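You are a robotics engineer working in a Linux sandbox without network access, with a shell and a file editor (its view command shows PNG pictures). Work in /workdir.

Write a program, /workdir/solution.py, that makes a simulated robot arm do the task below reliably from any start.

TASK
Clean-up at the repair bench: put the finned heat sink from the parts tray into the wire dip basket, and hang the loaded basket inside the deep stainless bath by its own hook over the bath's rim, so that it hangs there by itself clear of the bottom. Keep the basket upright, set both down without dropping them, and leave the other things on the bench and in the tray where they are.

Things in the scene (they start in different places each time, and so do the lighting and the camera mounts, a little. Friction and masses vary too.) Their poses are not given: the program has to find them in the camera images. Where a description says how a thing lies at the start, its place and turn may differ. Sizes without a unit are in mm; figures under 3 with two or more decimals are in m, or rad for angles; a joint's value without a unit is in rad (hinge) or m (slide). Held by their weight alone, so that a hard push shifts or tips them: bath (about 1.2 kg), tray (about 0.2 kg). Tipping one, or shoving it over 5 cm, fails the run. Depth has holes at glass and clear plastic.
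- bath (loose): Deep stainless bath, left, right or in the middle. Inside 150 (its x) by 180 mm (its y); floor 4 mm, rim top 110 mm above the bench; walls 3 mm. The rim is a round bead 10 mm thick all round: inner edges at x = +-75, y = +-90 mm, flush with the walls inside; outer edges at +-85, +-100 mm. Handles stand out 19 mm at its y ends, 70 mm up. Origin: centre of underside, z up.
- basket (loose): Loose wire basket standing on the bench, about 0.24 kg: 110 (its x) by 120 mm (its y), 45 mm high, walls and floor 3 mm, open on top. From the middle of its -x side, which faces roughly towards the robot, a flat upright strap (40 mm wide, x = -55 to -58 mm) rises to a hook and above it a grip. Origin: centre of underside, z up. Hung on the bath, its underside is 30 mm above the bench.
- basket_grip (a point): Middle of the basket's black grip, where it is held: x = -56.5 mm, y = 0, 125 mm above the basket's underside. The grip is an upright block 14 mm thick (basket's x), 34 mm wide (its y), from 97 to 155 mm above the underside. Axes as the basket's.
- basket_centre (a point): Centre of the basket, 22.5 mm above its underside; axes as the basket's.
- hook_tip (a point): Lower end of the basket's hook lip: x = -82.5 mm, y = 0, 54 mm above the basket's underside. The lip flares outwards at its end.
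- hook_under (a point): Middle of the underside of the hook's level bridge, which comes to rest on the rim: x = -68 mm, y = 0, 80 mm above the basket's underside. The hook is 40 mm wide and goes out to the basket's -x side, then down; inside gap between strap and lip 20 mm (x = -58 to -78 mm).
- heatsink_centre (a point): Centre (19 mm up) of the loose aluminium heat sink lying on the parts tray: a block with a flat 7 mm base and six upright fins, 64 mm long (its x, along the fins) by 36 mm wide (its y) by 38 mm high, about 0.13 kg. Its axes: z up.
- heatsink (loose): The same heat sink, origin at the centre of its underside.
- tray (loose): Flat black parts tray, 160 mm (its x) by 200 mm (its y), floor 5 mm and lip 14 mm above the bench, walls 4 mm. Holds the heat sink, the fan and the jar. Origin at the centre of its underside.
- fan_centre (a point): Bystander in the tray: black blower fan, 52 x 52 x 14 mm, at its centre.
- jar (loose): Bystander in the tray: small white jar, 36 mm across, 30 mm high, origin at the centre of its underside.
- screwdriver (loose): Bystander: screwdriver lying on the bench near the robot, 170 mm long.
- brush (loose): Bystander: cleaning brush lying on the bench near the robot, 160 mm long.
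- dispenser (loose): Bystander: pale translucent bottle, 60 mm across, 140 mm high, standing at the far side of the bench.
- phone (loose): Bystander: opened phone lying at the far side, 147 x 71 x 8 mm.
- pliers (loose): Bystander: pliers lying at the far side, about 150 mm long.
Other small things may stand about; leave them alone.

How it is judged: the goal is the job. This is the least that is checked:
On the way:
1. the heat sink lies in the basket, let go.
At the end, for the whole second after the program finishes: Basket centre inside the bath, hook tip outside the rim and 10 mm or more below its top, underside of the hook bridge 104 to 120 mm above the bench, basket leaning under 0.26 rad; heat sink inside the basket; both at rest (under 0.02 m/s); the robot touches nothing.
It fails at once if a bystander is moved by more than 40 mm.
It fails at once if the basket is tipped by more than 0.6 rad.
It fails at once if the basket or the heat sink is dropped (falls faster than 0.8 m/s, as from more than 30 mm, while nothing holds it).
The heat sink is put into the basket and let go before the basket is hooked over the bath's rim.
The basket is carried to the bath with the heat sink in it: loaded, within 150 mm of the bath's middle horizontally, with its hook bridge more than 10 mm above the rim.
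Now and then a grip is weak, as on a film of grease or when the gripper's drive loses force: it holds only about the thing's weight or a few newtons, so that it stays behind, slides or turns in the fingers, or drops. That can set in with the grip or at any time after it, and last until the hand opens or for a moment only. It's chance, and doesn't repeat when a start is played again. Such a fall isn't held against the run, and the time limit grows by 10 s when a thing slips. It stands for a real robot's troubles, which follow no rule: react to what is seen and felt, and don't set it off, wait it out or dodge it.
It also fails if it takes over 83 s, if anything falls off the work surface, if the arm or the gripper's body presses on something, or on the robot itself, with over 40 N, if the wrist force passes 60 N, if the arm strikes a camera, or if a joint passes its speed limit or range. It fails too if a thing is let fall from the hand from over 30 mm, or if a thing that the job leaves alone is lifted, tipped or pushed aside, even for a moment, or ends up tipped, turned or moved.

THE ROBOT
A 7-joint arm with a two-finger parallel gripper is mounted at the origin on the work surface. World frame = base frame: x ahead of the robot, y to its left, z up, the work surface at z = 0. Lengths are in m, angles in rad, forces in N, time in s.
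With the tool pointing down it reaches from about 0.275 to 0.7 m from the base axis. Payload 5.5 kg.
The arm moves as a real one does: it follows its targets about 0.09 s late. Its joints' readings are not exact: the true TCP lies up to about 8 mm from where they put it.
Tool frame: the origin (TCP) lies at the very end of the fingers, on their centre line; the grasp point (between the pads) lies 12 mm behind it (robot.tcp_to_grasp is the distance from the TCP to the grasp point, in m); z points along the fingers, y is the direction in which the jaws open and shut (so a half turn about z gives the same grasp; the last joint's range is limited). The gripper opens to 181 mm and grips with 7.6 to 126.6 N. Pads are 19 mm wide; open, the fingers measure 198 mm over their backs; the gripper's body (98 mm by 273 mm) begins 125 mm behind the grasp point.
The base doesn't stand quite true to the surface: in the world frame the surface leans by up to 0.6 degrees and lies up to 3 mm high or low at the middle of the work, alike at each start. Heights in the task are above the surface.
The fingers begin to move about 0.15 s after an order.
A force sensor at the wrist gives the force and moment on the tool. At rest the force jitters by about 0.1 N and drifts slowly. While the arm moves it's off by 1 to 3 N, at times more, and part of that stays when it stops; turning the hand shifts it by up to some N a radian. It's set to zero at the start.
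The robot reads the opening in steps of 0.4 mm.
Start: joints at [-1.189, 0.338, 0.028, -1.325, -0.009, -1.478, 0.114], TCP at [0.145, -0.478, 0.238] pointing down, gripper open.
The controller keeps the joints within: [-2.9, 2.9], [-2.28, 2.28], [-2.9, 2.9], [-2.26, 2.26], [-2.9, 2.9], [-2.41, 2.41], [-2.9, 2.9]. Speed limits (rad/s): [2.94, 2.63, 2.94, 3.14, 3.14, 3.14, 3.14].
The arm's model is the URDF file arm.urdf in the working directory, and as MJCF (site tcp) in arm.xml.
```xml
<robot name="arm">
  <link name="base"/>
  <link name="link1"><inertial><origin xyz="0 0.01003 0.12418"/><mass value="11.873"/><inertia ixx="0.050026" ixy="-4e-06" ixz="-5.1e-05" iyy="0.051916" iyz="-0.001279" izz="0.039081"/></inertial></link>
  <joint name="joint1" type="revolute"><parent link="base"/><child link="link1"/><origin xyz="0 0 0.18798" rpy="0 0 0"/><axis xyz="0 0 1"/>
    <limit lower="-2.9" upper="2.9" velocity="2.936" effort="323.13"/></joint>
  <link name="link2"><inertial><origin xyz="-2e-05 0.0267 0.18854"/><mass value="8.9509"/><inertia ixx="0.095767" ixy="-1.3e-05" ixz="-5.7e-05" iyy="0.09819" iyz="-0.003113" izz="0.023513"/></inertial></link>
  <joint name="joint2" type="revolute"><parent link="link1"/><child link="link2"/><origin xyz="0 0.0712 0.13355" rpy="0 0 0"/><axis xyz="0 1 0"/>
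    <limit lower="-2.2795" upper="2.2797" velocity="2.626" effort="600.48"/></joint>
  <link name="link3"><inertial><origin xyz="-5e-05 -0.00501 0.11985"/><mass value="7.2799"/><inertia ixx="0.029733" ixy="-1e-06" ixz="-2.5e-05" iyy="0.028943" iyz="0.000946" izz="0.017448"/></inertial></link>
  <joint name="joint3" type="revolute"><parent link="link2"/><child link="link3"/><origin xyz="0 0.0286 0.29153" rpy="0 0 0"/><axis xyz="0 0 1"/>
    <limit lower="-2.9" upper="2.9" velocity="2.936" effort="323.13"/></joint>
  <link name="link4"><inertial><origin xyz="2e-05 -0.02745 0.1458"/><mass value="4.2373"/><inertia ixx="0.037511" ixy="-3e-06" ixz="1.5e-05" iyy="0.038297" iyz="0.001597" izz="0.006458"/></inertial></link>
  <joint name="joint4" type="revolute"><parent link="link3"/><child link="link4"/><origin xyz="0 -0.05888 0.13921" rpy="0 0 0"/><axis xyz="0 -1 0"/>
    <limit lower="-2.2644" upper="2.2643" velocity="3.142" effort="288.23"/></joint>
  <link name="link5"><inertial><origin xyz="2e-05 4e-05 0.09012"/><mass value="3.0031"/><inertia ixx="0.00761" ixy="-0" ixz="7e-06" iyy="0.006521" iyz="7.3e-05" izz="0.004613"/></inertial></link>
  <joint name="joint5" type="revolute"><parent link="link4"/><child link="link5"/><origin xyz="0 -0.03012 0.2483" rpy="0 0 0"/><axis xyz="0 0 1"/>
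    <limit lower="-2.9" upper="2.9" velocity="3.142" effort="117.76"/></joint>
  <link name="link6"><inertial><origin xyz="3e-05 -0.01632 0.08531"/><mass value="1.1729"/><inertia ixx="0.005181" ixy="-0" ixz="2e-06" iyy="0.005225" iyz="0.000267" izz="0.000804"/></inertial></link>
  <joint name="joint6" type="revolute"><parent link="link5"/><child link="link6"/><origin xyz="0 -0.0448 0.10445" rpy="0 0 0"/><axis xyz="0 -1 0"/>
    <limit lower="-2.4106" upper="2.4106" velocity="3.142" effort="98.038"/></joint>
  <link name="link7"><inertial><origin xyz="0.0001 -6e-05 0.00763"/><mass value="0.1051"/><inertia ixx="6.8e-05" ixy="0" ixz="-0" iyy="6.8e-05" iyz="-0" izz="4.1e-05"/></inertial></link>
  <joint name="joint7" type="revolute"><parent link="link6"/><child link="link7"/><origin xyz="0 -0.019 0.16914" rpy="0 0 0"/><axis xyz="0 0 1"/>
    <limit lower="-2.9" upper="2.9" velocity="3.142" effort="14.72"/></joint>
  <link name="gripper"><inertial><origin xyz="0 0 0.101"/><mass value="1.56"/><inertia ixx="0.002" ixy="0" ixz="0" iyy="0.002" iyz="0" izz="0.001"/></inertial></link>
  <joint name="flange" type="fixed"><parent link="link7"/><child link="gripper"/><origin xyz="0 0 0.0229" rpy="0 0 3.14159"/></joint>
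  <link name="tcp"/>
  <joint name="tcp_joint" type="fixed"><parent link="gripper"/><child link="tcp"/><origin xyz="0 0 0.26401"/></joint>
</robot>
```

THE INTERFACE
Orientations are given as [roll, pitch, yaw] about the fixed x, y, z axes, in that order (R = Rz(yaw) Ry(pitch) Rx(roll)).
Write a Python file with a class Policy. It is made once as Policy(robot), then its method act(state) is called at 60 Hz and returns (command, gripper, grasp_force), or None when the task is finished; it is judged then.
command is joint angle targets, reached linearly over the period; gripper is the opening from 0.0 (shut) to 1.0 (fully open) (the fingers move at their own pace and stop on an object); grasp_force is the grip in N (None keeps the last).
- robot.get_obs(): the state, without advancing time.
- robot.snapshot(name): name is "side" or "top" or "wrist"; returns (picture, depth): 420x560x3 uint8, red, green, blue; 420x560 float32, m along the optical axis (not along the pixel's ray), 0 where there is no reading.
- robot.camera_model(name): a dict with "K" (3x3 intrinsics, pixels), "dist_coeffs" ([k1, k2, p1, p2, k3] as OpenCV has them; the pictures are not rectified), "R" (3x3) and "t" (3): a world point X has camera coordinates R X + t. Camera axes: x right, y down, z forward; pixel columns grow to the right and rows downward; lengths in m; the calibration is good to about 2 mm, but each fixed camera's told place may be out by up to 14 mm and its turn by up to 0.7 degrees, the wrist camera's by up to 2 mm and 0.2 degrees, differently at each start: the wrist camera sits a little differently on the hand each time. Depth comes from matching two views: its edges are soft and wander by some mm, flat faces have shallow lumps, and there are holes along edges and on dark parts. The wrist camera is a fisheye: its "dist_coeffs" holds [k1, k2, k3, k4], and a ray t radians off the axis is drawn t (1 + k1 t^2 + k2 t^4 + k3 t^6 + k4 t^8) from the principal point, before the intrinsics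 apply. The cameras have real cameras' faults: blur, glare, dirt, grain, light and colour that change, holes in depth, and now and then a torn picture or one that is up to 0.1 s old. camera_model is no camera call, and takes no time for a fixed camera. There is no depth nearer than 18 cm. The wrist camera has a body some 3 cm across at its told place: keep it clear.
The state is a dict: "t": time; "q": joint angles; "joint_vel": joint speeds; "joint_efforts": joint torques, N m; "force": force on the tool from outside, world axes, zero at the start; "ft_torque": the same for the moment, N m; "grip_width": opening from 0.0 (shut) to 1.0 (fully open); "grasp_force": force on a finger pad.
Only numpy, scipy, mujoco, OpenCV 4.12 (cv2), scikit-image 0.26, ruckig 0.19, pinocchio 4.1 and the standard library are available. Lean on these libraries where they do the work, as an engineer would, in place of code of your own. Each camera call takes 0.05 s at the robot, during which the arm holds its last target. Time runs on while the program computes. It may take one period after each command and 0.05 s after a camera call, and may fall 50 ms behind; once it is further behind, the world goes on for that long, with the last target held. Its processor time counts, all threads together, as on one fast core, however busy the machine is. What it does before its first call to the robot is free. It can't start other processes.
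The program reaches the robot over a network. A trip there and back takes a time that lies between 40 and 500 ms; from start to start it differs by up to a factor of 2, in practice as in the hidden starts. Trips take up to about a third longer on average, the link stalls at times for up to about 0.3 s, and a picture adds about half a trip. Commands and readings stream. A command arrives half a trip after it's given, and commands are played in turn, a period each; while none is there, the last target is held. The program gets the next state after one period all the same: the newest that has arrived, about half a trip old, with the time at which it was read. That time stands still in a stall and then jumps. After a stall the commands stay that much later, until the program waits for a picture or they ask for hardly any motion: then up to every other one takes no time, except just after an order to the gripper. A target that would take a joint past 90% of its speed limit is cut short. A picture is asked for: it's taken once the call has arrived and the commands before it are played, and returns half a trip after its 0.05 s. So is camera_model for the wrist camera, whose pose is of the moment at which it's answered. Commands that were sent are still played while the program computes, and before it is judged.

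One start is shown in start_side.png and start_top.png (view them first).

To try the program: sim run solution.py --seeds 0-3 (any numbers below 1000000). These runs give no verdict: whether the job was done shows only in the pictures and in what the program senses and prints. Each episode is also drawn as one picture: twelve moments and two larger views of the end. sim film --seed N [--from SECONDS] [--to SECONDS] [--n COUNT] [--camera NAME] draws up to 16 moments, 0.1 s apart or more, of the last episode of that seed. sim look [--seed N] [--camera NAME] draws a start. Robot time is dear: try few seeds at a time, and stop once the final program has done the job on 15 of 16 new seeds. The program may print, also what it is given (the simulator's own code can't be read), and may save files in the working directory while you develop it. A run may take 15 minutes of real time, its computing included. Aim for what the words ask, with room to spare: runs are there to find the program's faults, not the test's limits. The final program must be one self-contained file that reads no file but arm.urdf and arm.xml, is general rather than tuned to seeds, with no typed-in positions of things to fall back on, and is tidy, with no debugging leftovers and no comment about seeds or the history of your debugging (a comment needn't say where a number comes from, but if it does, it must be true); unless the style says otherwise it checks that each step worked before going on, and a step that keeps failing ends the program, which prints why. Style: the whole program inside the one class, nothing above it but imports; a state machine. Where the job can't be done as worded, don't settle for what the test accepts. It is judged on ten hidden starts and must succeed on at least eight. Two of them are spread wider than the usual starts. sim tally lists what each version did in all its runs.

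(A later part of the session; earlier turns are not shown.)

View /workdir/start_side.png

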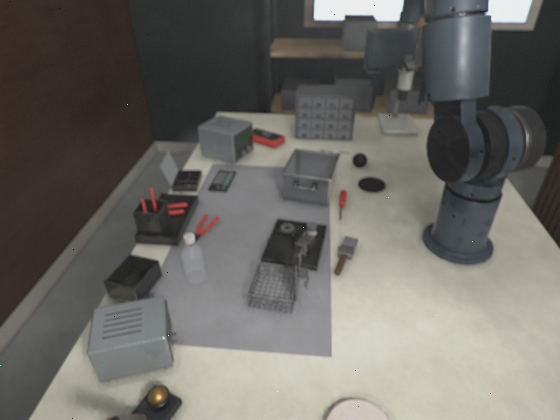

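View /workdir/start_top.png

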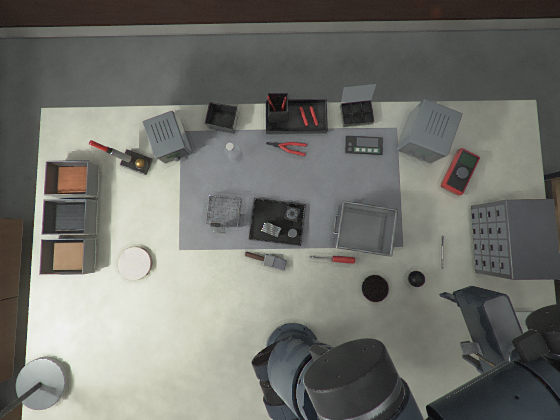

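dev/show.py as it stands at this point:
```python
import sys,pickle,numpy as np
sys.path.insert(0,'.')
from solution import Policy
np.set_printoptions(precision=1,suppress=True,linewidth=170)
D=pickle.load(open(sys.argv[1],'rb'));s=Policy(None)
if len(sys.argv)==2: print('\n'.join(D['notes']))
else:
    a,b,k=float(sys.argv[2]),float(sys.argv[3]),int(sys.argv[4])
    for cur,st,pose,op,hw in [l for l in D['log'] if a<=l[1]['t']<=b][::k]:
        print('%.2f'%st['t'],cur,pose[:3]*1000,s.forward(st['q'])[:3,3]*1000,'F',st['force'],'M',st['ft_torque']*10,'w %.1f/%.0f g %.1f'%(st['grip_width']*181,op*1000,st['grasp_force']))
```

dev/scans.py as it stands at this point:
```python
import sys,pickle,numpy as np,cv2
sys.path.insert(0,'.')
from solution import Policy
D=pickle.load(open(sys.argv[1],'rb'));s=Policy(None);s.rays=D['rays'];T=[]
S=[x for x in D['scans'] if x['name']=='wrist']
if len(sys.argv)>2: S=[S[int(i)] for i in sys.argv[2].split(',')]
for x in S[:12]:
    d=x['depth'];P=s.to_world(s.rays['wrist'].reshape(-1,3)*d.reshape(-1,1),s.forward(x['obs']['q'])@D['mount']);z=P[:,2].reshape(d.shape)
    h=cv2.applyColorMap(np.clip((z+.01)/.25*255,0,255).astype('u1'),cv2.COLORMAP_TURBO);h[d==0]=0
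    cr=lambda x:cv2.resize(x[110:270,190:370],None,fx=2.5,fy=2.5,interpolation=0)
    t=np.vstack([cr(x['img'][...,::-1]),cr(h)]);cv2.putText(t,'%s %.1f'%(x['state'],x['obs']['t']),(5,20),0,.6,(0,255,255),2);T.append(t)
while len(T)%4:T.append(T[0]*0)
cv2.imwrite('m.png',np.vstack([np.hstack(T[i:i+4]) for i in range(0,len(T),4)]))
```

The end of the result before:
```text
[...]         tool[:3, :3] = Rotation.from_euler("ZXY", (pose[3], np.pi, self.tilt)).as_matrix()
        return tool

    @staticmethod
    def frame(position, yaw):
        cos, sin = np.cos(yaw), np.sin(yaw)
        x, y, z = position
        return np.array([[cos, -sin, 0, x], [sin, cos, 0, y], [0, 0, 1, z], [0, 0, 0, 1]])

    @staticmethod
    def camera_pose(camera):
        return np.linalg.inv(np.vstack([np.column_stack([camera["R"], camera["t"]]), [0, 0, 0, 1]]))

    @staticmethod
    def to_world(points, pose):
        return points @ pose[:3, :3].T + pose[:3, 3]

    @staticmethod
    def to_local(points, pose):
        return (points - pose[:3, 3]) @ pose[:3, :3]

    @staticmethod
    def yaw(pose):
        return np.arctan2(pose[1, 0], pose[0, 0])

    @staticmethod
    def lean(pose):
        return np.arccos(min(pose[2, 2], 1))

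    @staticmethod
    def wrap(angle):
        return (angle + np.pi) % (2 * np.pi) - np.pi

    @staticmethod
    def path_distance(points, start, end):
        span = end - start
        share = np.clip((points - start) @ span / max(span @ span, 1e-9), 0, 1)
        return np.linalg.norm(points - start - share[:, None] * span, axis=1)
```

```bash
cd /workdir; python dev/show.py data/r_216320.pkl | sed -n 18,70p | cut -c1-150; python dev/scans.py data/r_216320.pkl 7,8,9,10
```

View /workdir/m.png

```text
29.5 lower 0.06 False 0.0
31.1 cover basket 0.771 [ 622.131 -354.203    9.598] 0.1 0.01
31.1 inhand 0.0007804176518194457 grip [  1.263  -0.714 -16.384] hook [ 1.3   11.203 28.508] 0.01
35.5 cover bath 0.542 [570.09   77.587  -3.746] -0.19 0.005
35.5 cover basket 0.0 [558.435  79.936  26.298] -0.19 0.005
35.5 search 5 0.186 [ 0.533 -0.103] 1.358
35.5 cover basket 0.208 [ 5.3136e+02 -1.0093e+02  4.4000e-01] 1.297 0.128
35.5 search 5 0.784 [ 0.577 -0.167] 0.158
35.5 cover basket 1.0 [ 575.701 -167.067   -4.972] 0.158 0.011
37.5 search 5 0.786 [ 0.576 -0.167] 0.158
37.5 cover basket 0.875 [ 575.442 -166.517   -5.232] 0.165 0.018
37.5 search 2 1.0 [-0.016  0.008] -0.271
41.0 lower 0.06 False 0.0
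42.5 cover basket 0.792 [ 576.505 -166.199   10.576] 0.165 0.009
42.5 inhand 0.0005987132825372262 grip [  1.162  -0.969 -16.879] hook [ 1.263 10.939 28.015] 0.009
45.4 cover basket 0.75 [568.913  78.918 155.911] -0.182 0.02
45.4 inhand 0.0010285913883900238 grip [  1.453  -1.92  -16.663] hook [ 1.541 10.505 28.09 ] 0.02
45.4 search 2 0.877 [-0.012  0.008] -0.171
45.4 search 2 0.0 [-0.02  -0.048] -0.285
51.5 lower 0.03 False 0.0
52.9 lower 0.006 True 4.378
56.1 search 5 0.703 [ 0.623 -0.354] 0.058
56.1 cover basket 1.0 [ 621.066 -354.791   -4.605] 0.09 0.009
56.1 search 2 1.0 [-0.016  0.008] -0.371
59.2 lower 0.06 False 0.0
60.9 cover basket 0.729 [ 620.3   -354.944    9.52 ] 0.094 0.009
60.9 inhand 0.0008476673759787517 grip [ -0.161  -0.467 -16.603] hook [-0.14  11.38  28.307] 0.009
64.9 cover basket 0.771 [570.94   79.55  156.933] -0.19 0.025
64.9 inhand 0.0011705601561234902 grip [  1.425  -1.094 -16.96 ] hook [ 0.479 10.886 27.905] 0.025
64.9 search 2 0.84 [-0.012  0.008] -0.071
64.9 search 2 0.039 [0.032 0.048] -0.685
71.0 lower 0.03 False 0.0
72.3 lower 0.006 True 4.894
75.4 search 5 0.792 [ 0.623 -0.354] 0.058
75.4 cover basket 0.979 [ 621.934 -353.465   -4.269] 0.085 0.002
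75.4 search 2 1.0 [-0.016  0.008] -0.271
78.5 lower 0.06 False 0.0
80.1 cover basket 0.792 [ 621.262 -353.544    9.536] 0.086 0.012
80.1 inhand 0.0008378718844000119 grip [  0.272  -1.061 -16.715] hook [ 0.309 10.958 28.149] 0.012
```

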